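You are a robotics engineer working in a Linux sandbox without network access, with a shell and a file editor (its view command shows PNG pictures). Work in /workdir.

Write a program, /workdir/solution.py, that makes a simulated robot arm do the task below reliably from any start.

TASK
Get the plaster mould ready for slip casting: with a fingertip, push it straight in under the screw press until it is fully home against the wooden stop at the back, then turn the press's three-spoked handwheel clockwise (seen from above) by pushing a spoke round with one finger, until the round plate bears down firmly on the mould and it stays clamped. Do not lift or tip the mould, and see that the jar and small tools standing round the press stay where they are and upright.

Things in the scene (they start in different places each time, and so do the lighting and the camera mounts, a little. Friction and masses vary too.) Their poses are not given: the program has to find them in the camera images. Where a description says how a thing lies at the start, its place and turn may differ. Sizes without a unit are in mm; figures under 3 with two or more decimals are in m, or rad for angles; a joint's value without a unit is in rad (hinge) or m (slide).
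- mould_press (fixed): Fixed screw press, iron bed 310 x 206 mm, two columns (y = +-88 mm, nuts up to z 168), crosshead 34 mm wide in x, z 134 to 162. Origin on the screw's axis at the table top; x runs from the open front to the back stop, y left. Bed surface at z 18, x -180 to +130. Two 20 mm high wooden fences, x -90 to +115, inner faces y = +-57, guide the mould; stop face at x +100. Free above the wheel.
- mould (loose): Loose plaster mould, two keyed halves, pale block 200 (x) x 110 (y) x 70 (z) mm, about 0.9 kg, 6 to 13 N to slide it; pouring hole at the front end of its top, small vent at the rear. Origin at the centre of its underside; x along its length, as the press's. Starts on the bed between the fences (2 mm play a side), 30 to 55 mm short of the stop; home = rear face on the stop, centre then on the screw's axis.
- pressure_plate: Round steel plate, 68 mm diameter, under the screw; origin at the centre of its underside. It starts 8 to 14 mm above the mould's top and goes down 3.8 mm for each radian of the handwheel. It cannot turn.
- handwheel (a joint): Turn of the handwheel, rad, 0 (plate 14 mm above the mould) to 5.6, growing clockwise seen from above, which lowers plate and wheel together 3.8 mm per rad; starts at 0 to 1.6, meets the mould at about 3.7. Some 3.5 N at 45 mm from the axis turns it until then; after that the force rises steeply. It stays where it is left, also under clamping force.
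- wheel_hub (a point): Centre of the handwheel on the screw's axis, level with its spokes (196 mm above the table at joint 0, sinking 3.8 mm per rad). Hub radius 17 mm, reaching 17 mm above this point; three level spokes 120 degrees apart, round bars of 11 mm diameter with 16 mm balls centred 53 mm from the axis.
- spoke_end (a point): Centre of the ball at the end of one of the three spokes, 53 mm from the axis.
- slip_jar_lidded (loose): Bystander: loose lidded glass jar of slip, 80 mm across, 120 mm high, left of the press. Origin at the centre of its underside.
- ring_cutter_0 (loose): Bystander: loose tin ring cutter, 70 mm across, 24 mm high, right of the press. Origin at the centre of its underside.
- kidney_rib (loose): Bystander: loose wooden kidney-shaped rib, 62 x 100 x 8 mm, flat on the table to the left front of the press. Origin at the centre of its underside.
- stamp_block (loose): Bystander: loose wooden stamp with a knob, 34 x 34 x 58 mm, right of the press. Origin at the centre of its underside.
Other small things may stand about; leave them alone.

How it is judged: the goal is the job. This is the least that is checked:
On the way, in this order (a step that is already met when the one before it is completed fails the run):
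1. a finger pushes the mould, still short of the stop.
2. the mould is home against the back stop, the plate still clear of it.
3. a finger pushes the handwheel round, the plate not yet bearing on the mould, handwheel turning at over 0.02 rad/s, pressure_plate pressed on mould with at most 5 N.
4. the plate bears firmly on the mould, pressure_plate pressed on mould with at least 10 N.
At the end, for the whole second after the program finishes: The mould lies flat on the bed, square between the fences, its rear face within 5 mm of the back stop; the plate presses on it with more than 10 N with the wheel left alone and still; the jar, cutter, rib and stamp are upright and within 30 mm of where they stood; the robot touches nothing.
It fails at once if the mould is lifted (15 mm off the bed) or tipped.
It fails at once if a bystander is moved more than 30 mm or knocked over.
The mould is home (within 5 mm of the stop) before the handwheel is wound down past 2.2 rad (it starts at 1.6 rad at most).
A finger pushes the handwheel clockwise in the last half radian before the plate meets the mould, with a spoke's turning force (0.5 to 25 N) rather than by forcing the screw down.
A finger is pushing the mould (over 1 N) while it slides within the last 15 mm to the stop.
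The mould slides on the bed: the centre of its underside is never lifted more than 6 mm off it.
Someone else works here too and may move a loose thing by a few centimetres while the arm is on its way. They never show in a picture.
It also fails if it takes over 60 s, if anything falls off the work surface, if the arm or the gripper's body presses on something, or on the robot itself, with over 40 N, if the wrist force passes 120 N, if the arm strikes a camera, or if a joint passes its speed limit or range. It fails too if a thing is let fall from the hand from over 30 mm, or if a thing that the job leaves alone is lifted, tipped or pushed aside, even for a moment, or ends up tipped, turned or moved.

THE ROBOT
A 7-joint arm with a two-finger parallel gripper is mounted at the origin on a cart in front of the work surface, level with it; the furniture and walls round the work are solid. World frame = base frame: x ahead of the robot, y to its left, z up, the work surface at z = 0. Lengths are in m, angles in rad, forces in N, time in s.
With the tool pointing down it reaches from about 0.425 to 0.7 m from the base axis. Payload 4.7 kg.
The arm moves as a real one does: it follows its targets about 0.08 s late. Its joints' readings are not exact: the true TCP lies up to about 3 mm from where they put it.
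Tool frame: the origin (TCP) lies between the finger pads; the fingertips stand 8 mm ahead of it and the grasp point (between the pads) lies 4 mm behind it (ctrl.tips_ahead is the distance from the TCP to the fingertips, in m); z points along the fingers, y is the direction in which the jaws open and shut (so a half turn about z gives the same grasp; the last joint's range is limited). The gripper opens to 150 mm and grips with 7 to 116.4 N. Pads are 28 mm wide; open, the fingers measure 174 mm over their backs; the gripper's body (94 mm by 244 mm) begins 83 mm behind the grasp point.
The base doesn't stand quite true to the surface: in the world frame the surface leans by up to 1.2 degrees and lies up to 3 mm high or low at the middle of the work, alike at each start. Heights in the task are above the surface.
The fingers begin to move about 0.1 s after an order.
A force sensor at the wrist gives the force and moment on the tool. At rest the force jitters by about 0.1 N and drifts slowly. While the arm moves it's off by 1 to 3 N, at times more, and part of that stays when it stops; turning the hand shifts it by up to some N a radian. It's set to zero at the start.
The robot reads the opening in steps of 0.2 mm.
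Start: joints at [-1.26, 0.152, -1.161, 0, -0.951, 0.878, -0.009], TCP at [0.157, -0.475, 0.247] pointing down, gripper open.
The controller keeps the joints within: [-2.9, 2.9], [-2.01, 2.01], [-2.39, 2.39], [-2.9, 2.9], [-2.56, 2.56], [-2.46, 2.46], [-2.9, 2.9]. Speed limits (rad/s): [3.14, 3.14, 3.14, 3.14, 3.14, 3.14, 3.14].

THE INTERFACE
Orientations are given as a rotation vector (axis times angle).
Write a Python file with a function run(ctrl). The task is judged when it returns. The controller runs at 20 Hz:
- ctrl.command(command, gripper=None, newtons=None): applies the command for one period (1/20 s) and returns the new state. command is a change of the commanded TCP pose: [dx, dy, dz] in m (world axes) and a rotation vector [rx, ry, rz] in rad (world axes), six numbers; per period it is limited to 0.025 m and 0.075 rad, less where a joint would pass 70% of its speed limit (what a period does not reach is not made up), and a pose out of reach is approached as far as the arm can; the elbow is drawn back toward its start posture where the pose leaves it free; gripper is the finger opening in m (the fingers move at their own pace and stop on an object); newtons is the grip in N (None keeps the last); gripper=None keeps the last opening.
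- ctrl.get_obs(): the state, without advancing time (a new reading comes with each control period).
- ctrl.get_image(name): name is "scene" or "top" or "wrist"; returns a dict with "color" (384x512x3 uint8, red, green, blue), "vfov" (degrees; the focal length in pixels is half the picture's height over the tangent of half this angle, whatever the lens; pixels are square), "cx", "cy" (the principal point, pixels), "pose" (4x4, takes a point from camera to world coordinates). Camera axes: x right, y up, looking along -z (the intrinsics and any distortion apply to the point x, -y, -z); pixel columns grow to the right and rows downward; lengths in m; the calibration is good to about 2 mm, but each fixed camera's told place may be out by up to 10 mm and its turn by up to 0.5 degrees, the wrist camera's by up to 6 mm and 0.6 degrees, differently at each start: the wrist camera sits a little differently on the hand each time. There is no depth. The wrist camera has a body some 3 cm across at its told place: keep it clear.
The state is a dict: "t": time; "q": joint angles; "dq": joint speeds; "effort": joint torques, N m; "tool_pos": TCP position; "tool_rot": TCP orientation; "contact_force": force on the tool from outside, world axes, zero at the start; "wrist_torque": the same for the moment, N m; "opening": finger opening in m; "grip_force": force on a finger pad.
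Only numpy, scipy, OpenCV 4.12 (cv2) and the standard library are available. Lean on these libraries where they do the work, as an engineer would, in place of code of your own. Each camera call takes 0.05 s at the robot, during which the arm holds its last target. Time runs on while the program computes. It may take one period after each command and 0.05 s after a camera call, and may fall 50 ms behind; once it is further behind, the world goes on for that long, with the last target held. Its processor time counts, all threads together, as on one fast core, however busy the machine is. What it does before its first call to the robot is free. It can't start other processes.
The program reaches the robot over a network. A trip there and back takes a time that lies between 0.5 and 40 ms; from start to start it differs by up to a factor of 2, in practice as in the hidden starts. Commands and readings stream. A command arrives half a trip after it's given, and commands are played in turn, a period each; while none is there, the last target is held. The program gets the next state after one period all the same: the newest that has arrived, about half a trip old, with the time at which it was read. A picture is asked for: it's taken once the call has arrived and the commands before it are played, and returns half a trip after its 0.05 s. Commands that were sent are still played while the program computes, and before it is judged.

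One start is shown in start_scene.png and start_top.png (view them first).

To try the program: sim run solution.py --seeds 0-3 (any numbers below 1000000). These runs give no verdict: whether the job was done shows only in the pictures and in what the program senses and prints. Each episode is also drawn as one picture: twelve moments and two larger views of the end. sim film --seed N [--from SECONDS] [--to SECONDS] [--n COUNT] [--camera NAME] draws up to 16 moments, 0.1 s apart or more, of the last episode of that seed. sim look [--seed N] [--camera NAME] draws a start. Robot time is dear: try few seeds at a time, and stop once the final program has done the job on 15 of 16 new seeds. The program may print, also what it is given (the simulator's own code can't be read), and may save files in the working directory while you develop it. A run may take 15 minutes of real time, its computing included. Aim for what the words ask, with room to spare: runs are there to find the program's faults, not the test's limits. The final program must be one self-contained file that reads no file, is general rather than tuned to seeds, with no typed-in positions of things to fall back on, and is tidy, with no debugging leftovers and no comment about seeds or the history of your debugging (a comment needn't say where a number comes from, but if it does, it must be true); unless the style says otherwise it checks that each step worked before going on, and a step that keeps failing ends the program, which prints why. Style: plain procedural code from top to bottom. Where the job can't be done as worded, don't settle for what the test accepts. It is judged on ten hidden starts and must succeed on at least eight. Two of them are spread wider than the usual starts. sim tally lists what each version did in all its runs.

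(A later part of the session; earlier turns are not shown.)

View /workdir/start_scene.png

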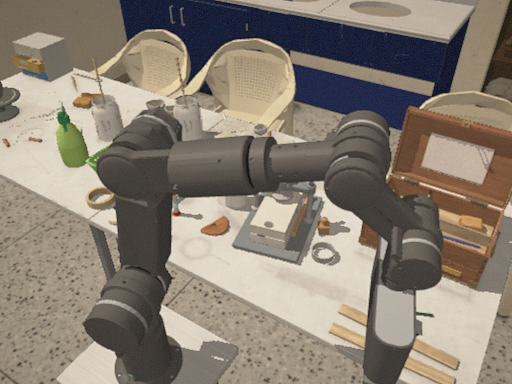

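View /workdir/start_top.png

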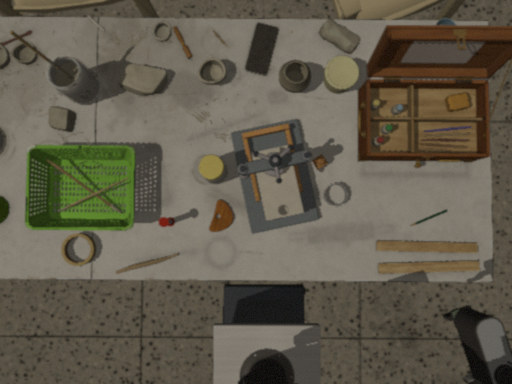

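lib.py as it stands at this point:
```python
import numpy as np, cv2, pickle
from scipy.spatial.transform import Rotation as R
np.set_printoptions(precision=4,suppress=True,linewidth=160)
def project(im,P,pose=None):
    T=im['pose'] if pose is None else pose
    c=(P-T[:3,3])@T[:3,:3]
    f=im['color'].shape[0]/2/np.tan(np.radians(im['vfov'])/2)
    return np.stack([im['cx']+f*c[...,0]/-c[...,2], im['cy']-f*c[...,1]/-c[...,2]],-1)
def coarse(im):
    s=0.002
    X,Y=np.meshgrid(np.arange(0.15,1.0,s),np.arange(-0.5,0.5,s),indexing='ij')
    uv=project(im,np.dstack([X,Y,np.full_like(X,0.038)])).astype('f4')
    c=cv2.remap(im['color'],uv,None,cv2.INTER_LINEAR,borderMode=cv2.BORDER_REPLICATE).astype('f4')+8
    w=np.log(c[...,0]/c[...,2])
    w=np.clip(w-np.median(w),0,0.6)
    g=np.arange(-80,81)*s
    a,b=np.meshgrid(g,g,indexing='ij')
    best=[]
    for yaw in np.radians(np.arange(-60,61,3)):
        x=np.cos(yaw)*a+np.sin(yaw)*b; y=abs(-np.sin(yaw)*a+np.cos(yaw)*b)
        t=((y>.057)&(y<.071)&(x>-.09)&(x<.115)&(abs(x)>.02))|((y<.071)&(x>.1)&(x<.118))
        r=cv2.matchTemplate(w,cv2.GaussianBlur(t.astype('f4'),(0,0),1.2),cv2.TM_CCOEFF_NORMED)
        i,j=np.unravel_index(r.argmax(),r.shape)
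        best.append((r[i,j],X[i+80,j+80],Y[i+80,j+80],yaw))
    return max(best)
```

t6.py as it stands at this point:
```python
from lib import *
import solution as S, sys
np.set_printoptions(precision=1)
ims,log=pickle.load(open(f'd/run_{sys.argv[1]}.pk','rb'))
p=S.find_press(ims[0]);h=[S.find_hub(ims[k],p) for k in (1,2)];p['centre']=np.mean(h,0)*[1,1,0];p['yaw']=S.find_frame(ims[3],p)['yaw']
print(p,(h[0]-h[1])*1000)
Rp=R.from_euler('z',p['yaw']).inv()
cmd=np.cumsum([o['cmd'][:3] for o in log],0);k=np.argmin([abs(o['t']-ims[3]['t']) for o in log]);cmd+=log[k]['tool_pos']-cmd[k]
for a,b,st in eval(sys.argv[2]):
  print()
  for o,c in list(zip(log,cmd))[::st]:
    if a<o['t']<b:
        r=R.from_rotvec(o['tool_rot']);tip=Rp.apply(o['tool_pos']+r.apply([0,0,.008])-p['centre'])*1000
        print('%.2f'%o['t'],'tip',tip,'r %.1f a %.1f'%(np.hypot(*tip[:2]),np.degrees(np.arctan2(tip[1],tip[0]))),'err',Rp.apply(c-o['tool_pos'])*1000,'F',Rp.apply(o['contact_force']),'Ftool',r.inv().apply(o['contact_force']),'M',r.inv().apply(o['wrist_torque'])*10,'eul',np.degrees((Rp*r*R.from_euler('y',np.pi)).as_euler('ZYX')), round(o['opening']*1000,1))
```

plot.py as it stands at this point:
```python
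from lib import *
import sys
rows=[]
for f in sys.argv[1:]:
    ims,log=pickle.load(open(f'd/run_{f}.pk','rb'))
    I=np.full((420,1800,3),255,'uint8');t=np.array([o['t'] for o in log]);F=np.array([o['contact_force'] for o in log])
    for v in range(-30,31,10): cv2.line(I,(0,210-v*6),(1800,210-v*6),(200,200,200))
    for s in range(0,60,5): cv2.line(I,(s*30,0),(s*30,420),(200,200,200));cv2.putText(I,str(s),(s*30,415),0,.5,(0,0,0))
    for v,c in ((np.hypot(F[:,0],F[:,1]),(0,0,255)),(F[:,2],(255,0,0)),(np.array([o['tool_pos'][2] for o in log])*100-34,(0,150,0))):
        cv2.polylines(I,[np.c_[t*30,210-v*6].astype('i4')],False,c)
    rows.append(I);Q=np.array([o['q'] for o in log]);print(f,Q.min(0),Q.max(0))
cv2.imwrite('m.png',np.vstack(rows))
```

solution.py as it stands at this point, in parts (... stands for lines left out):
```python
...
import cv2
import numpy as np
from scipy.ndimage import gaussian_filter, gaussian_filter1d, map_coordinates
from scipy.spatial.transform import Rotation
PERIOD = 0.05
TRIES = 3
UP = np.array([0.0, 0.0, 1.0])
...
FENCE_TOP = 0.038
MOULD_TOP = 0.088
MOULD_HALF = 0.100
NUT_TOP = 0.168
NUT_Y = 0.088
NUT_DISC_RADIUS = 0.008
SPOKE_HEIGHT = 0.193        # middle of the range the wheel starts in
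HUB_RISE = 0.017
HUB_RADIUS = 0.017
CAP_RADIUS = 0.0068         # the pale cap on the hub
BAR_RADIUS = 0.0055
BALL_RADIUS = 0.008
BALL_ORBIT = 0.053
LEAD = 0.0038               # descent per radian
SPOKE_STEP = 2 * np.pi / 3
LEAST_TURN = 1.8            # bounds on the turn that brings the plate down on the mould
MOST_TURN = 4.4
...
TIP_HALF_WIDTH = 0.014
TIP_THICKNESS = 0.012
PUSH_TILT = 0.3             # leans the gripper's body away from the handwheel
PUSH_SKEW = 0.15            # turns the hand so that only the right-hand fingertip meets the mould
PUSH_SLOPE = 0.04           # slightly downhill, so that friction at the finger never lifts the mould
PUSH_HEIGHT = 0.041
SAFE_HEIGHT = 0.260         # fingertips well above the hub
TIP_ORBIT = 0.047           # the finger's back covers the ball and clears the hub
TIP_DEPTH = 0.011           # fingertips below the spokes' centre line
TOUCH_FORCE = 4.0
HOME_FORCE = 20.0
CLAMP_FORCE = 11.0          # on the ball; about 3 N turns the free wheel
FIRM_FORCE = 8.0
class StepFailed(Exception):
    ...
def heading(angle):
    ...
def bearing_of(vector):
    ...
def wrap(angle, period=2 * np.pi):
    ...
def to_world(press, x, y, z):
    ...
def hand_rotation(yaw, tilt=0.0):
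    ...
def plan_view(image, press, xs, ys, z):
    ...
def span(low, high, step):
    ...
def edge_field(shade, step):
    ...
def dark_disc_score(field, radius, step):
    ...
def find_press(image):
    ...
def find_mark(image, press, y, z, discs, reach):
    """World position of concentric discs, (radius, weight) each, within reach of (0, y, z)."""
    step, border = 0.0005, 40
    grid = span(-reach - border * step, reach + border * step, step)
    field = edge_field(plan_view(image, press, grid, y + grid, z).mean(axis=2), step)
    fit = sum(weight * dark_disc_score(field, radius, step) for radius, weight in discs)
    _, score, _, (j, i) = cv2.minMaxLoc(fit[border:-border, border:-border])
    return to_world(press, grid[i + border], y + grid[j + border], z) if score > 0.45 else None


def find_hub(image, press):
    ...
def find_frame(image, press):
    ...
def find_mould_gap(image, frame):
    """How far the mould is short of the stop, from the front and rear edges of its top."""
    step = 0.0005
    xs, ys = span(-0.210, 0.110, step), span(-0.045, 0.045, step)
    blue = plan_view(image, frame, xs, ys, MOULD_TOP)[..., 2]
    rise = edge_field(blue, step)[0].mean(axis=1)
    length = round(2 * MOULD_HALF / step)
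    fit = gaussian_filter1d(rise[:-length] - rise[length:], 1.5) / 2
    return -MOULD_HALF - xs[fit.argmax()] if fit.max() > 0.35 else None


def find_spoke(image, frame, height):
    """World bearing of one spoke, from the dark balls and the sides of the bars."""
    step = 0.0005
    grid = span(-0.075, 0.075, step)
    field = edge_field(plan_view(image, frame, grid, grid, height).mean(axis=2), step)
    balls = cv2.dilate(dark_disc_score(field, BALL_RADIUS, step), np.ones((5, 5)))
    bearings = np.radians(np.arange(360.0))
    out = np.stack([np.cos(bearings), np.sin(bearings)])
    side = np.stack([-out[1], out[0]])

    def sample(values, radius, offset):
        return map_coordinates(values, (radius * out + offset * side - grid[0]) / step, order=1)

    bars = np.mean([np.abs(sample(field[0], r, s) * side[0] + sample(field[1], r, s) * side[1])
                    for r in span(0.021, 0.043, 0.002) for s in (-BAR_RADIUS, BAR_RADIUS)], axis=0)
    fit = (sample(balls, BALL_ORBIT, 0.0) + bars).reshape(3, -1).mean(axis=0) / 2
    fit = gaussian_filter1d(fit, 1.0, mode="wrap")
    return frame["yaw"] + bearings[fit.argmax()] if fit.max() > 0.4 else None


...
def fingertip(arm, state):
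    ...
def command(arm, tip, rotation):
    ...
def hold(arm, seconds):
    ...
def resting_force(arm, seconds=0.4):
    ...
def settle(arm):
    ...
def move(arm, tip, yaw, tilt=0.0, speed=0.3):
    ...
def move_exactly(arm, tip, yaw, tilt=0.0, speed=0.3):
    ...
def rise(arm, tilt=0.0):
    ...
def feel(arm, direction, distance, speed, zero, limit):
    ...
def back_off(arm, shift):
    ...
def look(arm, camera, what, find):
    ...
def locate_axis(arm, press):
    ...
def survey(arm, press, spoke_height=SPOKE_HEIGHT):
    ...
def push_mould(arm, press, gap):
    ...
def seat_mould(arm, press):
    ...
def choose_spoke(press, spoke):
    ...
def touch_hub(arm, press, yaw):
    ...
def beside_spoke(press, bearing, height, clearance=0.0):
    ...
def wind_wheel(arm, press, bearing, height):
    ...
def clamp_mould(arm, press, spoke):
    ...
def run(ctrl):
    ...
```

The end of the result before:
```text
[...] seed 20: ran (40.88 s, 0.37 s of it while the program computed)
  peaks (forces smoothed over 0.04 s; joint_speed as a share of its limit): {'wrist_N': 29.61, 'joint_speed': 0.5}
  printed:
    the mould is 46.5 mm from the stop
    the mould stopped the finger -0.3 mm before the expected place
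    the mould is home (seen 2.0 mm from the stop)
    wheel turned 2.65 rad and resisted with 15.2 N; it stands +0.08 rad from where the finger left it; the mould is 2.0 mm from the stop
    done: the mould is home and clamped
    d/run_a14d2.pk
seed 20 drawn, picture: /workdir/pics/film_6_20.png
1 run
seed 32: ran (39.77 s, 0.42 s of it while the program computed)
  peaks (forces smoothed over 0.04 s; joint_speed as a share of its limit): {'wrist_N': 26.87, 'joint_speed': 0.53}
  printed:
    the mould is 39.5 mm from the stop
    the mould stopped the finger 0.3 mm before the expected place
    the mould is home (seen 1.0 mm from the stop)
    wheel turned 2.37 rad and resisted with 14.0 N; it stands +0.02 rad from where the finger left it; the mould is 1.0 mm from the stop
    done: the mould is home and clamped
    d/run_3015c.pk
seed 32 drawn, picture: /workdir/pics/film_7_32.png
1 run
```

```bash
cd /workdir; python3 plot.py 7c44e a14d2 3015c; cp m.png m2.png; cat > t7.py <<'E'
from lib import *
import sys,re,types
src=open('solution.py').read()
src=src.replace("    return to_world(press, grid[i + border]","    print('mark %.2f'%score,end=' ')\n    return to_world(press, grid[i + border]")
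src=src.replace("    return -MOULD_HALF - xs[","    k=fit.argmax();print('gap %.2f (f %.2f r %.2f) 2nd %.2f'%(fit[k],rise[k],-rise[k+length],np.r_[fit[:max(k-10,0)],fit[k+10:]].max()),end=' ')\n    return -MOULD_HALF - xs[")
src=src.replace('    return frame["yaw"] + bearings',"    print('spoke %.2f 2nd %.2f'%(fit.max(),np.roll(fit,-fit.argmax())[15:-15].max()),end=' ')\n    return frame['yaw'] + bearings")
S=types.ModuleType('S');exec(src,S.__dict__)
rows=[]
for f in sys.argv[1:]:
    ims,log=pickle.load(open(f'd/run_{f}.pk','rb'));print(f)
    p=S.find_press(ims[0]);h=[S.find_hub(ims[k],p) for k in (1,2)];c=p['centre'];p['centre']=np.mean(h,0)*[1,1,0];print((h[0]-h[1])*1e3,(c-p['centre'])*1e3,p)
    for k,im in enumerate(ims[3:]):
        fr=S.find_frame(im,p)
        if fr is None: print('NO FRAME');continue
        g=S.find_mould_gap(im,fr);s=S.find_spoke(im,fr,.193 if k<2 else .183);print('->',g and round(g*1e3,1),s and round(np.degrees(s-fr['yaw']),1),'z',round(fr['centre'][2]*1e3,1),'dyaw',round(np.degrees(fr['yaw']-p['yaw']),1))
    rows.append(np.hstack([ims[k]['color'][:290,70:430,::-1] for k in (1,2,3,4,-1)]))
cv2.imwrite('m.png',np.vstack(rows))
E
python3 t7.py 28d74 fd042 7c44e a14d2 3015c
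```

View /workdir/m2.png

View /workdir/m.png

```text
7c44e [-1.2658 -0.1041 -1.7995 -0.1755 -1.0531  0.3182 -1.7113] [ 0.4598  0.8625 -0.2565  0.0045 -0.4704  1.5478  1.6967]
a14d2 [-1.2658 -0.4261 -2.1302 -0.013  -1.0386  0.2448 -2.1544] [ 0.0933  0.5624 -0.7244  0.1055 -0.7526  1.1266  1.7194]
3015c [-1.2658 -0.5964 -2.2468 -0.0306 -1.0846  0.228  -1.7483] [ 0.2223  0.3301 -0.9319  0.0045 -0.8153  1.0102  1.7363]
28d74
mark 0.83 mark 0.92 [7.7528 7.7714 0.    ] [-7.724   8.5419  0.    ] {'centre': array([0.6377, 0.1055, 0.    ]), 'yaw': np.float64(0.2617993877991494)}
mark 0.94 mark 0.96 gap 0.79 (f 0.93 r 0.70) 2nd 0.48 spoke 0.76 2nd 0.29 -> 49.0 70.0 z -10.0 dyaw 0.8
mark 0.95 mark 0.96 gap 0.88 (f 0.84 r 0.95) 2nd 0.15 spoke 0.76 2nd 0.29 -> 2.0 70.0 z -11.0 dyaw 0.8
mark 0.95 mark 0.96 gap 0.91 (f 0.92 r 0.95) 2nd 0.18 spoke 0.78 2nd 0.36 -> 2.0 28.0 z -10.0 dyaw 0.8
fd042
mark 0.91 mark 0.90 [-2.3708 10.4704  0.    ] [-12.631   -4.6389   0.    ] {'centre': array([ 0.5546, -0.0614,  0.    ]), 'yaw': np.float64(-0.2617993877991494)}
mark 0.96 mark 0.96 gap 0.92 (f 0.96 r 0.90) 2nd 0.58 spoke 0.72 2nd 0.44 -> 53.0 33.0 z -13.1 dyaw -0.8
mark 0.95 mark 0.96 gap 0.95 (f 0.97 r 0.97) 2nd 0.38 spoke 0.76 2nd 0.39 -> 1.0 33.0 z -13.1 dyaw -0.8
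mark 0.96 mark 0.97 gap 0.95 (f 0.97 r 0.97) 2nd 0.33 spoke 0.74 2nd 0.37 -> 1.0 29.0 z -13.1 dyaw -0.8
7c44e
mark 0.94 mark 0.92 [-3.0872  3.9331  0.    ] [ 2.0173 -9.858   0.    ] {'centre': array([0.672 , 0.1259, 0.    ]), 'yaw': np.float64(-0.2617993877991494)}
mark 0.95 mark 0.96 gap 0.92 (f 0.92 r 0.96) 2nd 0.45 spoke 0.72 2nd 0.30 -> 40.5 54.0 z -8.8 dyaw 1.8
mark 0.95 mark 0.96 gap 0.92 (f 0.91 r 0.97) 2nd 0.08 spoke 0.72 2nd 0.28 -> 2.0 54.0 z -7.8 dyaw 2.0
mark 0.94 mark 0.94 gap 0.93 (f 0.92 r 0.98) 2nd 0.23 spoke 0.76 2nd 0.33 -> 2.0 28.0 z -8.8 dyaw 1.8
a14d2
mark 0.92 mark 0.92 [1.  1.5 0. ] [ -2.   -13.75   0.  ] {'centre': array([ 0.588 , -0.0262,  0.    ]), 'yaw': np.float64(0.0)}
mark 0.95 mark 0.94 gap 0.91 (f 0.93 r 0.95) 2nd 0.53 spoke 0.76 2nd 0.28 -> 46.5 56.0 z -6.9 dyaw 1.2
mark 0.95 mark 0.94 gap 0.94 (f 0.93 r 0.99) 2nd 0.12 spoke 0.75 2nd 0.25 -> 1.5 56.0 z -7.9 dyaw 1.2
mark 0.95 mark 0.94 gap 0.94 (f 0.94 r 0.99) 2nd 0.24 spoke 0.72 2nd 0.35 -> 1.5 29.0 z -6.8 dyaw 1.2
3015c
mark 0.86 mark 0.92 [ 1.9368 -0.7063  0.    ] [ 2.0391 14.6169  0.    ] {'centre': array([0.526 , 0.0094, 0.    ]), 'yaw': np.float64(-0.10471975511965978)}
mark 0.95 mark 0.98 gap 0.68 (f 0.59 r 0.84) 2nd 0.58 spoke 0.78 2nd 0.36 -> 39.5 43.0 z -7.0 dyaw -0.3
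mark 0.95 mark 0.98 gap 0.83 (f 0.72 r 0.98) 2nd 0.12 spoke 0.77 2nd 0.35 -> 1.0 42.0 z -6.9 dyaw -0.3
mark 0.95 mark 0.98 gap 0.85 (f 0.75 r 0.98) 2nd 0.28 spoke 0.75 2nd 0.40 -> 1.0 27.0 z -6.9 dyaw -0.3
```

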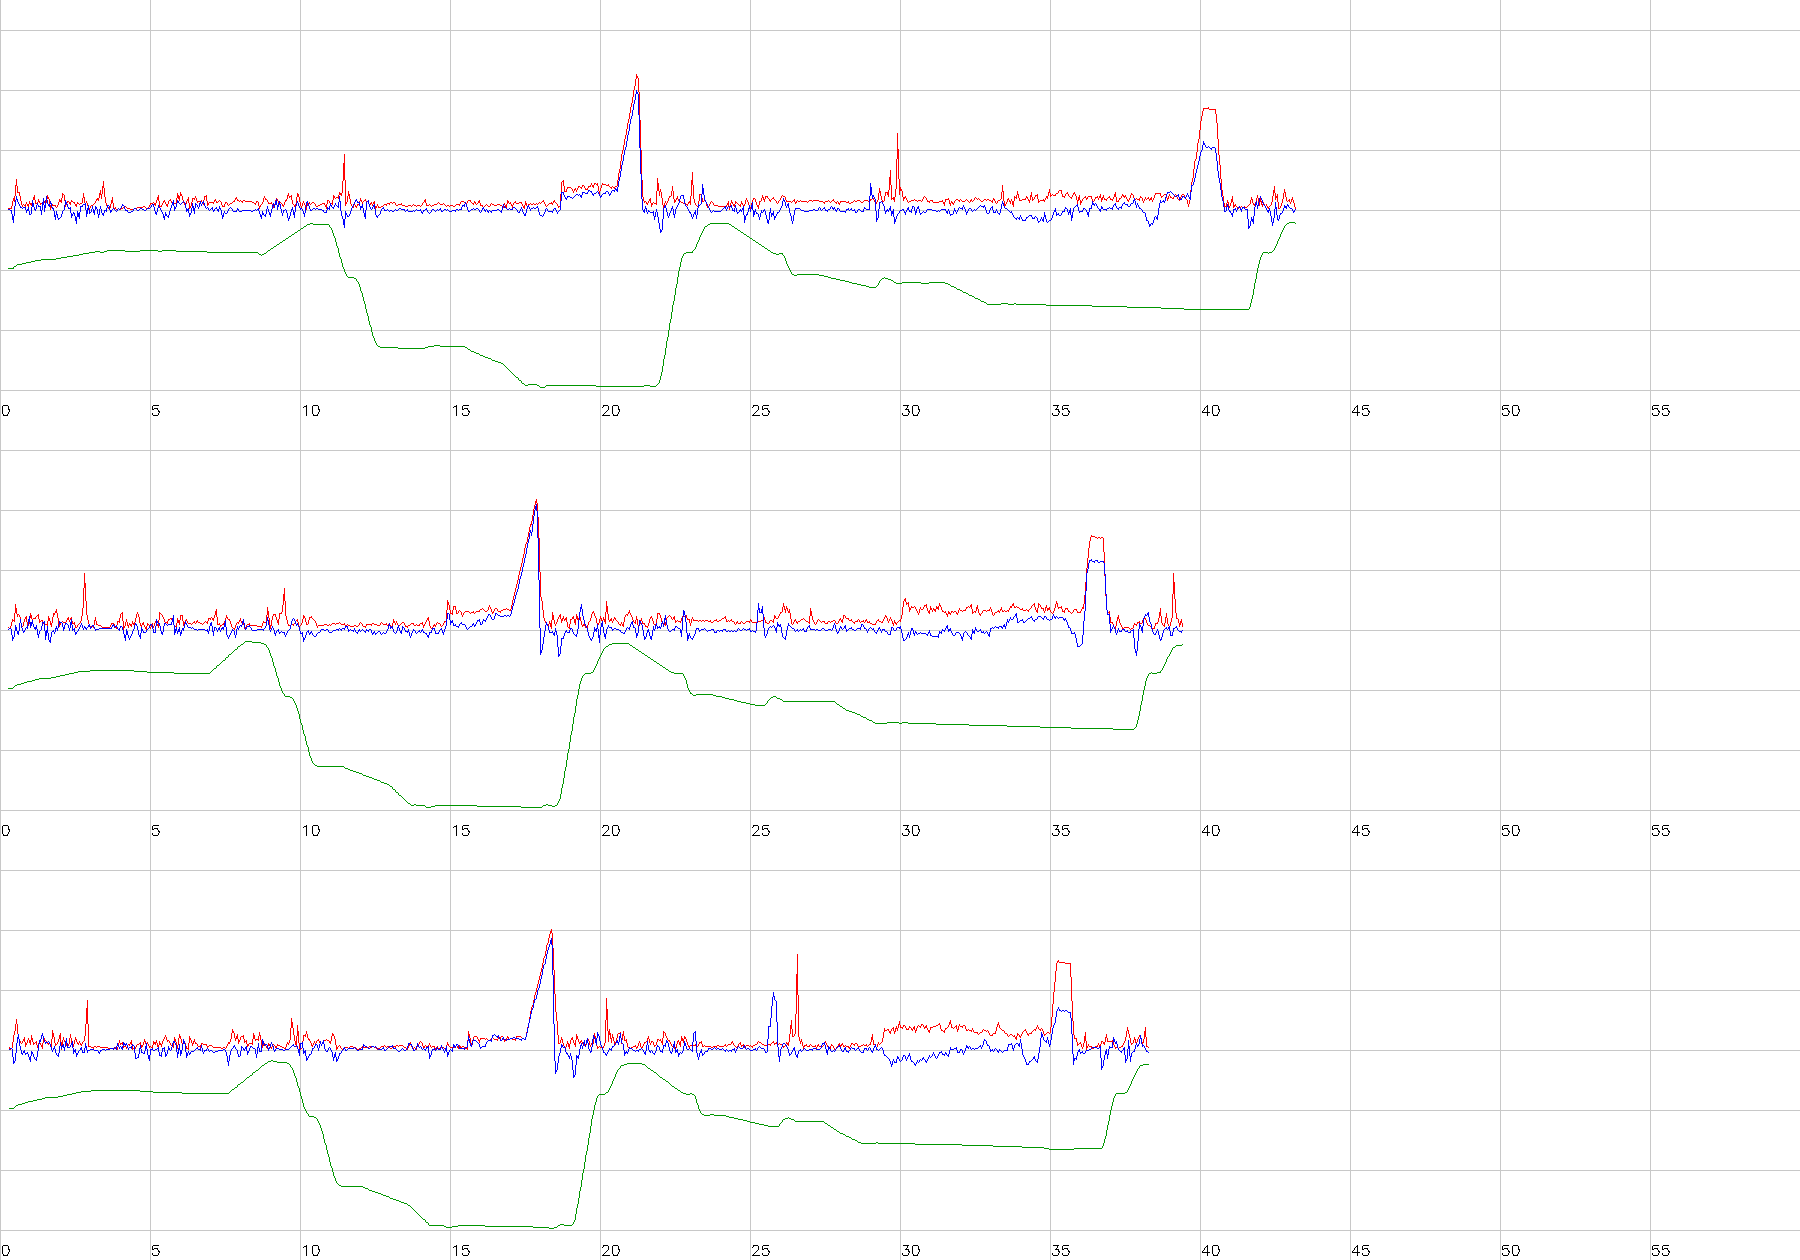

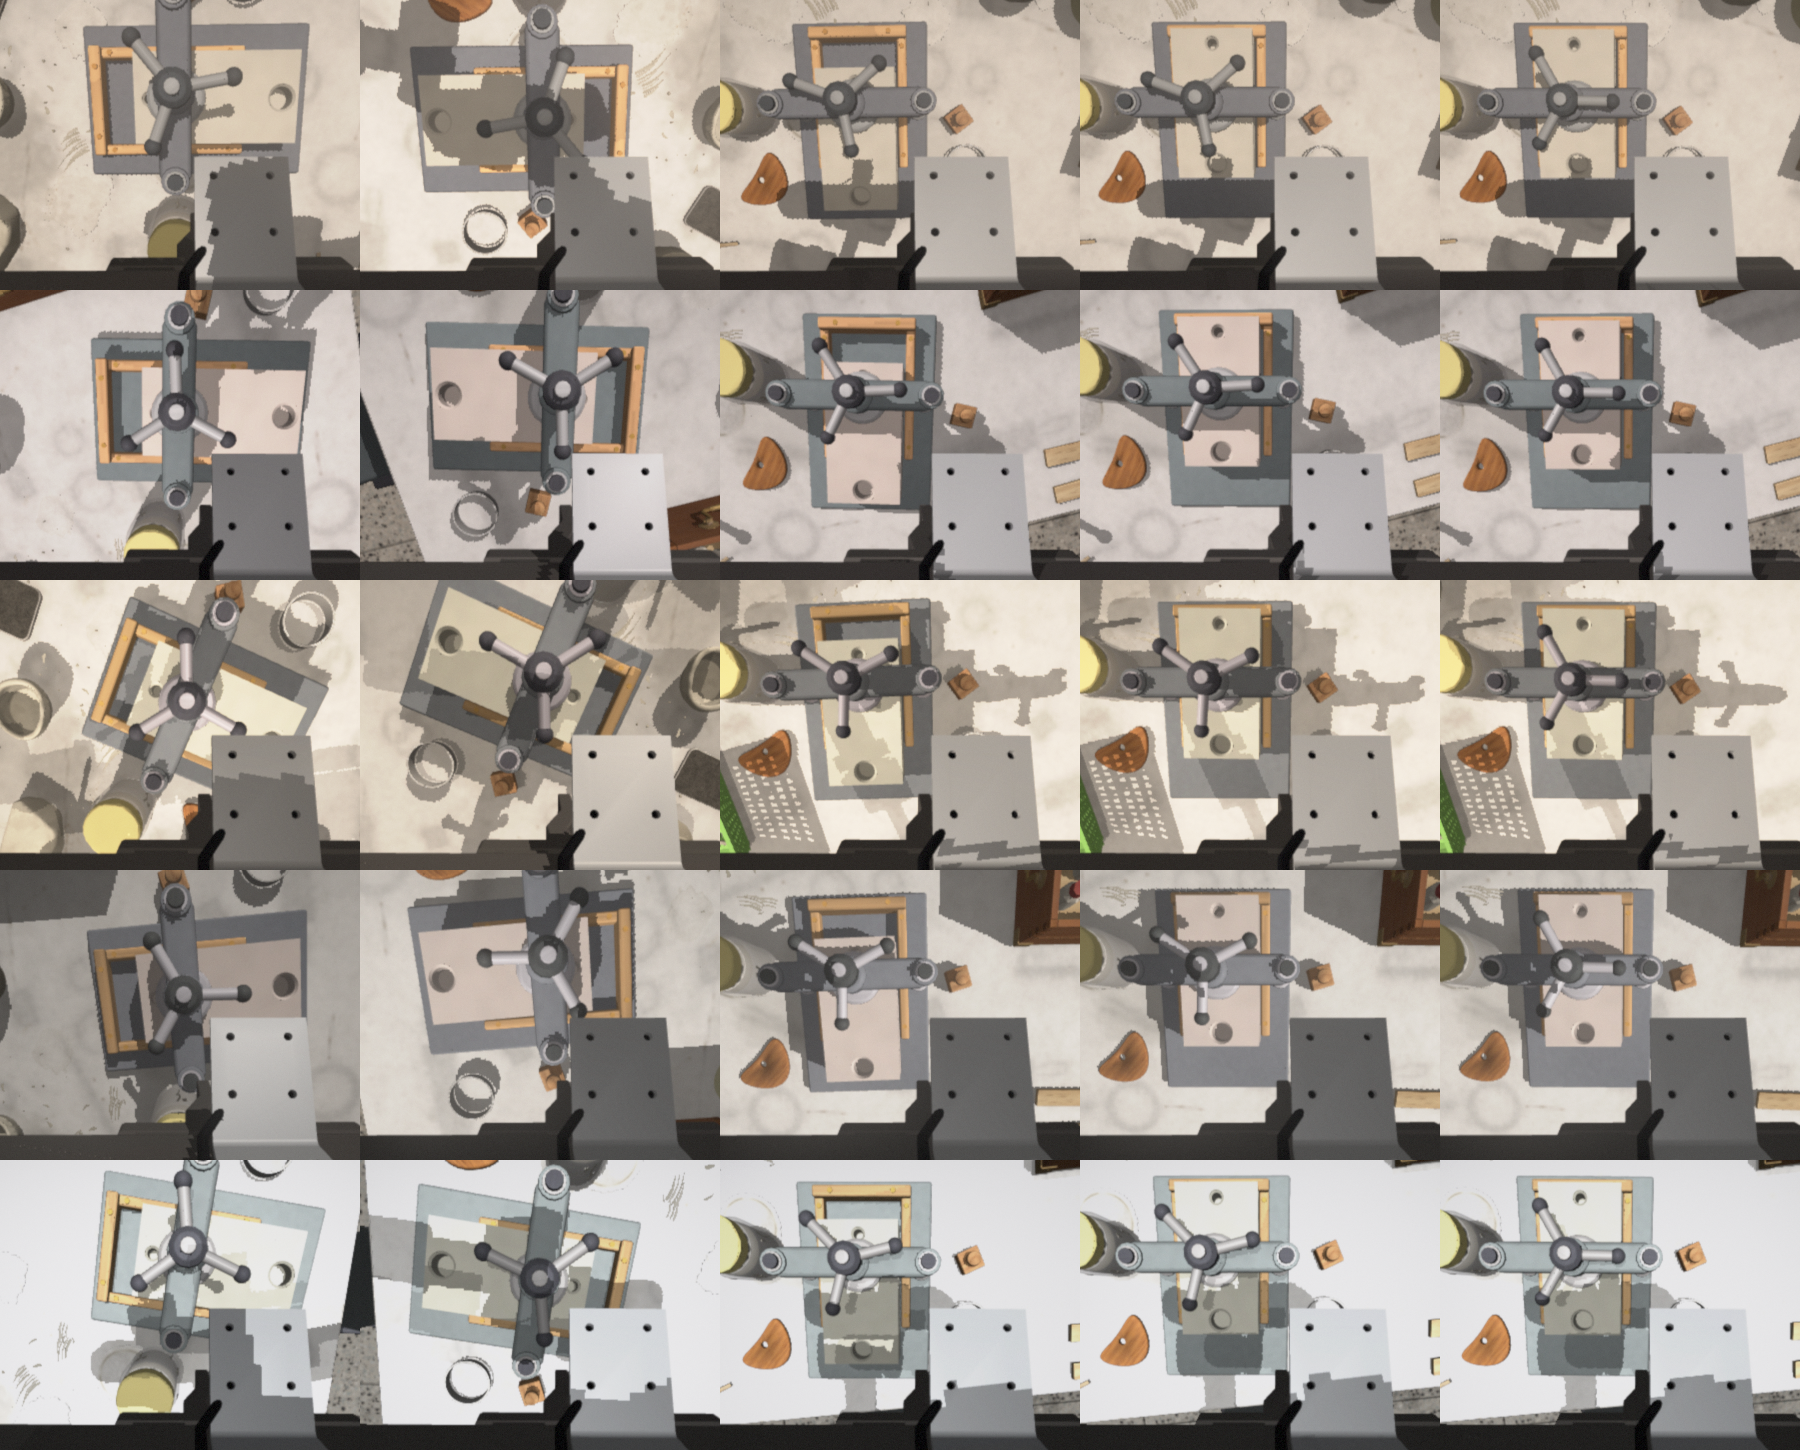

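```bash
cd /workdir; python3 t6.py 3015c "[(15,18,4),(25.5,27.2,1)]" | cut -c1-150; python3 t6.py 7c44e "[(29.3,30.2,1),(33,41,8)]" | cut -c1-220
```

```text
{'centre': array([0.5, 0. , 0. ]), 'yaw': np.float64(-0.11051679163036976)} [ 1.9 -0.7  0. ]

15.02 tip [-169.9    8.2   36.7] r 170.1 a 177.2 err [7.6 2.9 4.7] F [ 0.1 -0.4  0.1] Ftool [-0.1 -0.4 -0.1] M [-0.1  4.9  0.1] eul [  8.6 -16.9  -0.2
15.22 tip [-162.8    8.6   38.9] r 163.0 a 177.0 err [5.4 2.5 2.4] F [-0.1  0.7  0.9] Ftool [-0.3  0.7 -0.8] M [-0.3  5.1  0.1] eul [  8.6 -17.1  -0.2
15.42 tip [-157.3    9.4   39.4] r 157.6 a 176.6 err [4.8 1.7 1.6] F [0.5 0.2 0.3] Ftool [-0.6  0.2 -0.1] M [-0.2  5.1  0. ] eul [  8.6 -17.2  -0.1] 0
15.62 tip [-152.9    9.7   39.1] r 153.2 a 176.4 err [5.4 1.5 1.7] F [-3.1 -0.1  2.3] Ftool [ 2.2  0.3 -3.1] M [-0.9  9.4  0.2] eul [  8.5 -17.1  -0. 
15.82 tip [-147.5    9.9   39.1] r 147.9 a 176.2 err [4.9 1.3 1.5] F [-2.   1.1  1.6] Ftool [ 1.3  1.4 -2.1] M [-0.8  8.6  0.3] eul [  8.2 -17.2   0.1
16.02 tip [-142.2    9.9   39.1] r 142.6 a 176.0 err [4.5 1.2 1.4] F [-1.8  0.2  0.3] Ftool [ 1.6  0.4 -0.8] M [-0.8  8.7  0.3] eul [  8.4 -17.3   0. 
16.22 tip [-137.5    9.9   39. ] r 137.8 a 175.9 err [4.6 1.3 1.3] F [-1.9  0.2  1.2] Ftool [ 1.4  0.5 -1.7] M [-0.8  8.6  0.3] eul [  8.5 -17.2  -0. 
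16.42 tip [-132.5    9.9   38.9] r 132.9 a 175.7 err [4.6 1.2 1.2] F [-2.1 -0.   2.4] Ftool [ 1.3  0.3 -2.9] M [-0.9  8.3  0.2] eul [  8.5 -17.2  -0. 
16.62 tip [-127.7    9.9   38.7] r 128.0 a 175.6 err [4.6 1.3 1.2] F [-2.1 -0.   2.4] Ftool [ 1.2  0.3 -2.9] M [-0.9  8.2  0.2] eul [  8.6 -17.2  -0. 
16.82 tip [-122.9    9.9   38.4] r 123.3 a 175.4 err [3.3 1.3 1.3] F [-1.3  0.2  1.8] Ftool [ 0.7  0.4 -2.1] M [-0.7  7.6  0.2] eul [  8.6 -17.2  -0. 
17.02 tip [-121.1    9.9   38.2] r 121.5 a 175.3 err [3.5 1.3 1.4] F [-2.  -0.1  1.8] Ftool [ 1.3  0.2 -2.3] M [-1.   8.4  0.2] eul [  8.6 -17.2  -0. 
17.22 tip [-119.1    9.9   38.1] r 119.5 a 175.3 err [3.4 1.3 1.4] F [-2.2  0.1  1.9] Ftool [ 1.5  0.4 -2.5] M [-0.8  8.2  0.1] eul [  8.6 -17.2  -0. 
17.42 tip [-117.1    9.9   38.1] r 117.5 a 175.2 err [3.4 1.3 1.4] F [-1.9  0.   1.9] Ftool [ 1.2  0.3 -2.4] M [-0.9  8.1  0.2] eul [  8.6 -17.2  -0. 
17.62 tip [-115.8    9.8   37.8] r 116.3 a 175.1 err [4.1 1.3 1.6] F [-4.1 -0.2  4.2] Ftool [ 2.7  0.4 -5.2] M [-1.5 11.7  0.2] eul [  8.6 -17.1  -0. 
17.82 tip [-115.6    9.7   37.1] r 116.0 a 175.2 err [5.9 1.4 2.2] F [-8.9  0.5  8.3] Ftool [  5.9   1.8 -10.5] M [-3.2 18.1  0.4] eul [  8.6 -16.8  -

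25.53 tip [ -0.7  -0.5 205.9] r 0.9 a -145.5 err [2.5 1.6 0.4] F [ 0.3  0.8 -0.3] Ftool [-0.7 -0.4  0.3] M [ 0.2  0.1 -0. ] eul [102.    0.2   0. ] 0.
25.58 tip [ -0.7  -0.5 205.3] r 0.9 a -144.6 err [2.4 1.6 0.4] F [ 0.2  0.6 -0.3] Ftool [-0.6 -0.4  0.3] M [0.2 0.1 0. ] eul [102.    0.2   0. ] 0.4
25.63 tip [ -0.7  -0.5 205. ] r 0.8 a -145.0 err [2.4 1.6 0.1] F [-0.5  0.7  4. ] Ftool [-0.8  0.3 -4. ] M [-0.9 -0.2  0. ] eul [102.    0.2   0. ] 0.
25.68 tip [ -0.7  -0.5 205. ] r 0.8 a -143.8 err [ 2.4  1.6 -0.4] F [-0.5  0.5  4. ] Ftool [-0.5  0.4 -4. ] M [-1.3  0.1 -0. ] eul [102.    0.2  -0. ]
25.73 tip [ -0.6  -0.5 204.9] r 0.8 a -142.6 err [ 2.4  1.6 -1. ] F [-1.1  0.4  6.7] Ftool [-0.6  0.9 -6.7] M [-2.5 -0.4  0. ] eul [102.    0.2  -0.1]
25.78 tip [ -0.6  -0.5 204.9] r 0.8 a -141.9 err [2.4 1.6 1.6] F [-1.3  0.5  9.6] Ftool [-0.7  1.1 -9.6] M [-3.6 -0.   0.1] eul [102.    0.2  -0.1] 0.
25.83 tip [ -0.6  -0.5 204.9] r 0.8 a -141.8 err [2.4 1.6 4.1] F [-0.8  0.5  8.5] Ftool [-0.6  0.6 -8.5] M [-3.1 -0.2  0.2] eul [102.    0.2  -0.1] 0.
25.88 tip [ -0.6  -0.5 204.9] r 0.8 a -143.2 err [2.4 1.6 6.6] F [-1.1  0.5  8.2] Ftool [-0.7  1.  -8.2] M [-2.9 -0.3  0.1] eul [102.    0.2  -0.1] 0.
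25.93 tip [ -0.7  -0.5 205.1] r 0.9 a -145.8 err [2.5 1.6 8.9] F [0.7 0.7 1.2] Ftool [-0.5 -0.8 -1.2] M [0.9 0.2 0.1] eul [102.    0.2  -0.1] 0.4
25.98 tip [ -1.2  -0.5 205.9] r 1.3 a -156.0 err [ 3.   1.6 10.5] F [-0.9  0.6 -1.9] Ftool [-0.7  0.8  1.9] M [ 0.   0.  -0.1] eul [102.    0.2   0. ]
26.03 tip [ -1.7  -0.6 209. ] r 1.9 a -160.8 err [3.5 1.7 9.9] F [-0.8  0.4 -0.1] Ftool [-0.5  0.7  0.1] M [-1.4 -0.1 -0.1] eul [102.    0.2   0.1] 0.
26.08 tip [ -0.6  -0.5 212.9] r 0.8 a -142.2 err [2.6 1.4 6. ] F [ 0.9 -0.3  0.7] Ftool [ 0.5 -0.8 -0.7] M [ 0.5  0.  -0.1] eul [102.    0.2  -0.1] 0.
26.13 tip [  0.   -0.4 216. ] r 0.4 a -86.8 err [2.9 0.5 2.8] F [0.3 0.3 1.2] Ftool [-0.3 -0.3 -1.2] M [ 0.3  0.2 -0.1] eul [102.    0.2  -0.2] 0.4
26.18 tip [  0.2  -0.4 217.5] r 0.4 a -57.8 err [ 5.1 -1.8  1. ] F [0.3 0.6 1. ] Ftool [-0.6 -0.4 -1. ] M [-0.1 -0.1  0. ] eul [102.    0.2  -0.3] 0.4
26.23 tip [  0.7  -0.4 218.4] r 0.8 a -32.6 err [ 9.  -5.7 -0.4] F [-0.8  0.9  0.7] Ftool [-1.1  0.6 -0.7] M [-1.4 -0.2  0. ] eul [102.1   0.2  -0.2] 
26.28 tip [  2.4  -0.6 218.7] r 2.5 a -13.8 err [ 13.6 -11.2  -1.4] F [-0.5  0.5 -0.1] Ftool [-0.6  0.4  0.1] M [-0.5 -0.2 -0. ] eul [102.4   0.2  -0.
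26.33 tip [  5.   -0.9 218. ] r 5.0 a -10.6 err [ 18.5 -17.7  -1.5] F [-1.2  1.4 -0.8] Ftool [-1.7  0.9  0.8] M [-2.3 -0.4 -0.1] eul [102.8   0.1   0.
26.38 tip [ 11.1  -5.3 216.8] r 12.3 a -25.5 err [ 19.9 -20.2  -1.2] F [-1.3  4.8 -0.5] Ftool [-5.   0.2  0.5] M [-0.3 -3.7 -0. ] eul [102.9   0.1   0
26.43 tip [ 19.2 -14.3 215.6] r 23.9 a -36.7 err [ 18.1 -16.9  -0.7] F [-0.7  2.1 -0.1] Ftool [-2.2  0.3  0.1] M [ 0.5 -1.2 -0.1] eul [102.6   0.1   0
26.48 tip [ 26.9 -23.4 214.4] r 35.7 a -41.0 err [ 14.7 -11.7   0. ] F [1.6 1.8 0.5] Ftool [-1.4 -1.9 -0.5] M [ 0.7  0.  -0. ] eul [102.3   0.1   0.1]
26.53 tip [ 34.2 -32.6 213.2] r 47.2 a -43.6 err [ 9.8 -4.7  0.9] F [ 2.4  1.6 -0.6] Ftool [-1.  -2.6  0.6] M [0.7 0.6 0. ] eul [101.9   0.2  -0. ] 0.
26.58 tip [ 41.2 -41.6 212.4] r 58.6 a -45.3 err [3.8 3.4 1.7] F [  5.1 -15.1  -1.2] Ftool [15.8 -1.9  1.4] M [ 0.6 18.1 -0. ] eul [101.7   0.8  -0.3]
26.63 tip [ 43.7 -41.  212.4] r 59.9 a -43.2 err [1.6 2.6 1.7] F [ 2.4 -0.7 -0.3] Ftool [ 1.2 -2.2  0.3] M [1.4 1.8 0.1] eul [101.7   0.4  -0.3] 0.4
26.68 tip [ 43.6 -39.7 212.3] r 59.0 a -42.3 err [1.6 1.3 1.7] F [ 1.  -0.2  0. ] Ftool [ 0.4 -0.9 -0. ] M [ 0.   1.  -0.1] eul [101.9   0.2  -0.2] 0.
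26.73 tip [ 43.5 -39.8 212.4] r 59.0 a -42.5 err [1.7 1.5 1.6] F [ 0.5 -1.7 -0.2] Ftool [ 1.7 -0.1  0.3] M [-0.   2.3 -0. ] eul [101.9   0.2  -0.1] 0.
26.78 tip [ 43.4 -40.  212.7] r 59.0 a -42.7 err [1.8 1.6 1.4] F [ 0.1 -0.2  0.1] Ftool [ 0.2 -0.  -0.1] M [ 0.   0.5 -0.1] eul [101.9   0.1  -0.1] 0.
26.83 tip [ 43.3 -40.2 212.9] r 59.1 a -42.8 err [1.9 1.8 1.2] F [0.3 0.8 0.2] Ftool [-0.7 -0.4 -0.2] M [ 0.2 -0.  -0.1] eul [101.9   0.1  -0.1] 0.4
26.88 tip [ 43.2 -40.  212.9] r 58.9 a -42.8 err [2.  1.6 1.2] F [ 0.1  0.9 -0.1] Ftool [-0.9 -0.2  0.1] M [ 0.2 -0.4 -0.1] eul [101.9   0.1  -0.1] 0.
26.93 tip [ 43.1 -40.  212.8] r 58.8 a -42.9 err [2.1 1.7 1.2] F [ 0.1  0.6 -0.1] Ftool [-0.5 -0.2  0.1] M [ 0.1  0.1 -0. ] eul [101.9   0.1  -0. ] 0.
26.98 tip [ 43.  -40.1 212.8] r 58.8 a -43.0 err [2.2 1.8 1.2] F [0.3 0.4 0.1] Ftool [-0.3 -0.4 -0.1] M [0.2 0.4 0. ] eul [101.9   0.1  -0. ] 0.4
27.03 tip [ 43.  -40.  212.7] r 58.7 a -43.0 err [2.2 1.7 1.3] F [0.1 0.9 0.1] Ftool [-0.8 -0.3 -0.1] M [ 0.2 -0.3  0.1] eul [101.9   0.1  -0. ] 0.4
27.08 tip [ 42.9 -40.1 212.7] r 58.7 a -43.1 err [2.3 1.8 1.3] F [ 0.4  0.4 -0.1] Ftool [-0.3 -0.4  0.1] M [0.2 0.2 0. ] eul [101.9   0.1   0. ] 0.4
27.13 tip [ 42.9 -40.1 212.7] r 58.7 a -43.1 err [2.3 1.7 1.4] F [0.2 0.5 0.2] Ftool [-0.5 -0.3 -0.2] M [0.1 0.1 0. ] eul [101.9   0.1   0. ] 0.4
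27.18 tip [ 42.9 -40.  212.7] r 58.7 a -43.0 err [2.3 1.7 1.4] F [0.  0.8 0.3] Ftool [-0.8 -0.2 -0.3] M [ 0.1 -0.1 -0.1] eul [101.9   0.1   0. ] 0.4
{'centre': array([0.7, 0.1, 0. ]), 'yaw': np.float64(-0.22974040464766698)} [-3.1  3.9  0. ]

29.33 tip [ -1.8  -0.5 212.5] r 1.8 a -164.6 err [ 2.3 -0.6  3.8] F [-3.6  0.4  1.2] Ftool [-1.9  3.1 -1.2] M [-0.4 -0.7  0. ] eul [114.  -0.   0.] 0.4
29.38 tip [ -1.1  -0.5 216.6] r 1.2 a -155.4 err [ 1.9 -0.7 -0.3] F [-1.9 -0.2  1.3] Ftool [-0.6  1.8 -1.4] M [ 0.6 -0.1  0.1] eul [114.    0.   -0.1] 0.4
29.43 tip [ -1.   -0.7 218.6] r 1.2 a -145.4 err [ 2.8 -1.2 -2.5] F [-1.3 -0.5  1.2] Ftool [-0.1  1.4 -1.2] M [ 0.1  0.4 -0.1] eul [114.    0.   -0.1] 0.4
29.48 tip [ -1.   -0.6 218.8] r 1.1 a -150.0 err [ 5.6 -2.9 -3. ] F [-1.6 -0.5  0.3] Ftool [-0.2  1.7 -0.3] M [-0. -0.  0.] eul [114.    0.   -0.1] 0.4
29.53 tip [ -0.7  -0.4 218. ] r 0.8 a -150.2 err [10.3 -6.  -2.8] F [-2.8 -1.1 -0.5] Ftool [-0.1  3.   0.5] M [-1.1 -0.2  0.1] eul [114.1   0.    0.1] 0.4
29.58 tip [  1.4   0.3 217.2] r 1.4 a 12.3 err [ 15.5 -11.   -2.9] F [-2.7 -1.1  0. ] Ftool [-0.1  2.9 -0. ] M [-0.8 -0.2  0.1] eul [114.3   0.    0.1] 0.4
29.63 tip [  5.1   1.4 216.6] r 5.3 a 15.8 err [ 20.5 -17.2  -3.3] F [-2.2 -0.6 -0.3] Ftool [-0.3  2.2  0.3] M [-0.7 -0.2  0.1] eul [114.7   0.    0.1] 0.4
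29.68 tip [ 10.6   1.7 215.7] r 10.7 a 9.3 err [ 23.7 -22.6  -3.4] F [-4.5  4.7  0.7] Ftool [-6.2  2.1 -0.7] M [-0.3 -5.2  0. ] eul [115.    0.    0.1] 0.4
29.73 tip [ 19.4  -3.4 214.4] r 19.7 a -9.9 err [ 22.2 -21.8  -3. ] F [-1.4  1.1 -0.9] Ftool [-1.5  0.8  0.9] M [ 0.3 -0.6  0. ] eul [115.    0.    0.1] 0.4
29.78 tip [ 28.9 -10.4 212.7] r 30.8 a -19.8 err [ 17.7 -17.7  -1.9] F [-2.  -0.   0.1] Ftool [-0.8  1.9 -0.1] M [ 0.9 -0.3 -0. ] eul [114.7   0.    0.1] 0.4
29.83 tip [ 38.  -17.7 211. ] r 41.9 a -25.0 err [ 11.4 -12.   -0.5] F [-1.5  0.2 -2.2] Ftool [-0.8  1.2  2.2] M [0.6 0.2 0. ] eul [114.4   0.    0. ] 0.4
29.88 tip [ 46.9 -25.1 209.6] r 53.2 a -28.2 err [ 3.6 -5.2  0.8] F [-0.8 -4.  -1.3] Ftool [3.3 2.4 1.3] M [ 0.7  2.2 -0. ] eul [114.    0.1  -0.2] 0.4
29.93 tip [ 52.3 -31.9 209. ] r 61.2 a -31.4 err [-1.5  1.3  1.3] F [  3.8 -12.2  -0.7] Ftool [12.7  1.4  0.8] M [ 0.8 12.7  0.1] eul [113.6   0.6  -0.3] 0.4
29.98 tip [ 51.8 -30.2 209.3] r 59.9 a -30.3 err [-1.  -0.3  1. ] F [-0.7 -2.5 -0.3] Ftool [2.  1.6 0.3] M [0.1 1.8 0.2] eul [113.7   0.4  -0.2] 0.4
30.03 tip [ 51.  -27.9 209.9] r 58.1 a -28.7 err [-0.2 -2.6  0.4] F [ 0.3 -3.8 -0.1] Ftool [3.5 1.3 0.1] M [ 0.3  3.4 -0.1] eul [114.    0.2  -0.2] 0.4
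30.08 tip [ 50.2 -26.5 210.6] r 56.8 a -27.8 err [ 0.6 -4.  -0.2] F [-1.9  2.2  0.2] Ftool [-2.8  0.8 -0.2] M [ 0.4 -2.7 -0.2] eul [114.1   0.1  -0.1] 0.4
30.13 tip [ 49.6 -25.8 210.7] r 55.9 a -27.5 err [ 1.2 -4.7 -0.4] F [-0.9 -1.4  0.1] Ftool [ 0.9  1.4 -0.1] M [0.1 0.8 0.1] eul [114.2   0.1  -0.1] 0.4
30.18 tip [ 49.  -25.4 210.5] r 55.2 a -27.4 err [ 1.7 -5.1 -0.2] F [-1.1 -1.9 -0.7] Ftool [1.3 1.8 0.7] M [-0.1  1.7  0.2] eul [114.3   0.1   0. ] 0.4

33.18 tip [ 49.6 -29.2 174.7] r 57.5 a -30.5 err [-1.8 -1.8 -0.2] F [-1.3 -0.7 -0.4] Ftool [0.1 1.5 0.4] M [ 0.2 -0.1  0.1] eul [114.   -0.    0.1] 0.4
33.58 tip [ 36.  -30.6 175.4] r 47.2 a -40.4 err [ 0.1 -4.9 -0.8] F [-1.5  0.4  0.1] Ftool [-0.9  1.2 -0.1] M [ 0.3 -0.3  0. ] eul [114.3  -0.    0. ] 0.4
33.98 tip [ 30.6 -35.  175. ] r 46.5 a -48.8 err [-1.5 -6.4 -0.7] F [ 0.7  1.5 -1.6] Ftool [-1.  -1.2  1.6] M [ 6.5 -3.  -0.1] eul [114.   -0.   -0.3] 0.4
34.38 tip [ 23.1 -40.6 174.4] r 46.7 a -60.4 err [-2.  -5.3 -0.9] F [ 2.5  1.4 -0.9] Ftool [-0.9 -2.7  0.9] M [ 6.6 -1.9 -0.2] eul [101.3  -0.   -0.3] 0.4
34.78 tip [ 14.8 -44.4 173.8] r 46.8 a -71.6 err [-2.3 -4.6 -1. ] F [ 0.9  1.5 -1.9] Ftool [-1.5 -0.9  1.9] M [ 6.5 -2.5 -0. ] eul [90.  -0.1 -0.3] 0.4
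35.18 tip [  6.5 -47.3 173.5] r 47.7 a -82.2 err [-3.1 -3.1 -1.5] F [1.9 1.5 0.2] Ftool [-1.9 -1.6 -0.2] M [ 5.9 -5.   0.1] eul [79.  -0.2 -0.3] 0.4
35.58 tip [ -1.6 -49.6 173.2] r 49.7 a -91.9 err [-4.2 -0.5 -1.8] F [1.4 2.5 0.1] Ftool [-2.8 -0.4 -0.1] M [ 5.6 -5.1  0.2] eul [68.1 -0.3 -0.3] 0.4
35.98 tip [ -9.1 -52.9 172.8] r 53.6 a -99.8 err [-5.7  4.5 -1.9] F [ 2.4 -0.2 -0.4] Ftool [-1.1 -2.1  0.4] M [ 5.9 -4.4  0.3] eul [58.7 -0.3 -0.3] 0.4
36.38 tip [-18.6 -49.9 172.1] r 53.3 a -110.4 err [-4.8  5.  -1.9] F [ 1.7 -1.5  0.2] Ftool [ 0.  -2.2 -0.2] M [ 6.  -1.1  0.1] eul [49.5 -0.2 -0.1] 0.4
36.78 tip [-26.2 -46.7 171.5] r 53.5 a -119.3 err [-4.9  6.7 -1.9] F [ 0.9 -2.3  0. ] Ftool [ 0.8 -2.3 -0. ] M [ 5.7 -1.6  0.2] eul [39.9 -0.2 -0.3] 0.4
37.18 tip [-32.4 -42.8 171. ] r 53.7 a -127.1 err [-5.4  9.  -2. ] F [ 1.6 -2.3  1. ] Ftool [-0.2 -2.9 -1. ] M [ 6.2 -1.8  0.4] eul [31.5 -0.2 -0.5] 0.4
37.58 tip [-39.3 -36.2 170.3] r 53.4 a -137.3 err [-4.1  9.7 -1.9] F [ 0.8 -1.4  0.9] Ftool [-0.2 -1.6 -0.9] M [ 6.  -0.1  0.4] eul [22.6 -0.1 -0.5] 0.4
37.98 tip [-45.1 -28.8 169.5] r 53.5 a -147.5 err [-2.4 10.4 -1.8] F [ 1.2 -1.1  0.3] Ftool [-0.9 -1.3 -0.3] M [ 5.6 -1.1  0.2] eul [12.5  0.1 -0.5] 0.4
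38.38 tip [-49.4 -20.8 169.1] r 53.6 a -157.2 err [-0.7 11.3 -2. ] F [-0.  -2.1 -2.2] Ftool [ 0.1 -2.1  2.2] M [ 6.1 -2.8  0.2] eul [ 2.6  0.1 -0.5] 0.4
38.78 tip [-52.6 -12.6 168.5] r 54.1 a -166.6 err [ 1.5 12.2 -2.1] F [ 0.7 -2.4  1.5] Ftool [-1.  -2.3 -1.5] M [ 5.  -3.3  0.3] eul [-7.1  0.1 -0.6] 0.4
39.18 tip [-54.   -4.  167.6] r 54.1 a -175.8 err [ 3.5 12.7 -1.8] F [-0.8 -2.4  2.3] Ftool [ 0.1 -2.6 -2.2] M [ 5.  -1.2  0.3] eul [-16.5   0.1  -0.7] 0.4
39.58 tip [-53.5   5.5 166.7] r 53.8 a 174.1 err [ 5.3 12.1 -1.5] F [-0.7 -1.4  2.7] Ftool [ 0.1 -1.6 -2.7] M [ 5.4  0.5 -0. ] eul [-25.3   0.2  -0.8] 0.4
39.98 tip [-53.7   9.7 166.4] r 54.5 a 169.8 err [ 9.2 16.2 -1.6] F [-7.6 -9.7  8.6] Ftool [  1.1 -12.5  -8.3] M [27.6  2.4 -0.3] eul [-33.3   0.3  -1.6] 0.4
40.38 tip [-53.7  10.  166.5] r 54.6 a 169.5 err [ 9.8 16.9 -1.7] F [ -9.5 -13.9  10.1] Ftool [  0.3 -17.2  -9.6] M [38.5  0.1 -0.5] eul [-33.8   0.5  -1.9] 0.4
40.78 tip [-53.8   9.5 166.4] r 54.6 a 170.0 err [ 0.9 -0.9 -1.6] F [-0.9 -1.6  1.3] Ftool [-0.1 -1.9 -1.3] M [ 4.4 -0.8  0.2] eul [-33.4   0.3  -0.6] 0.4
```

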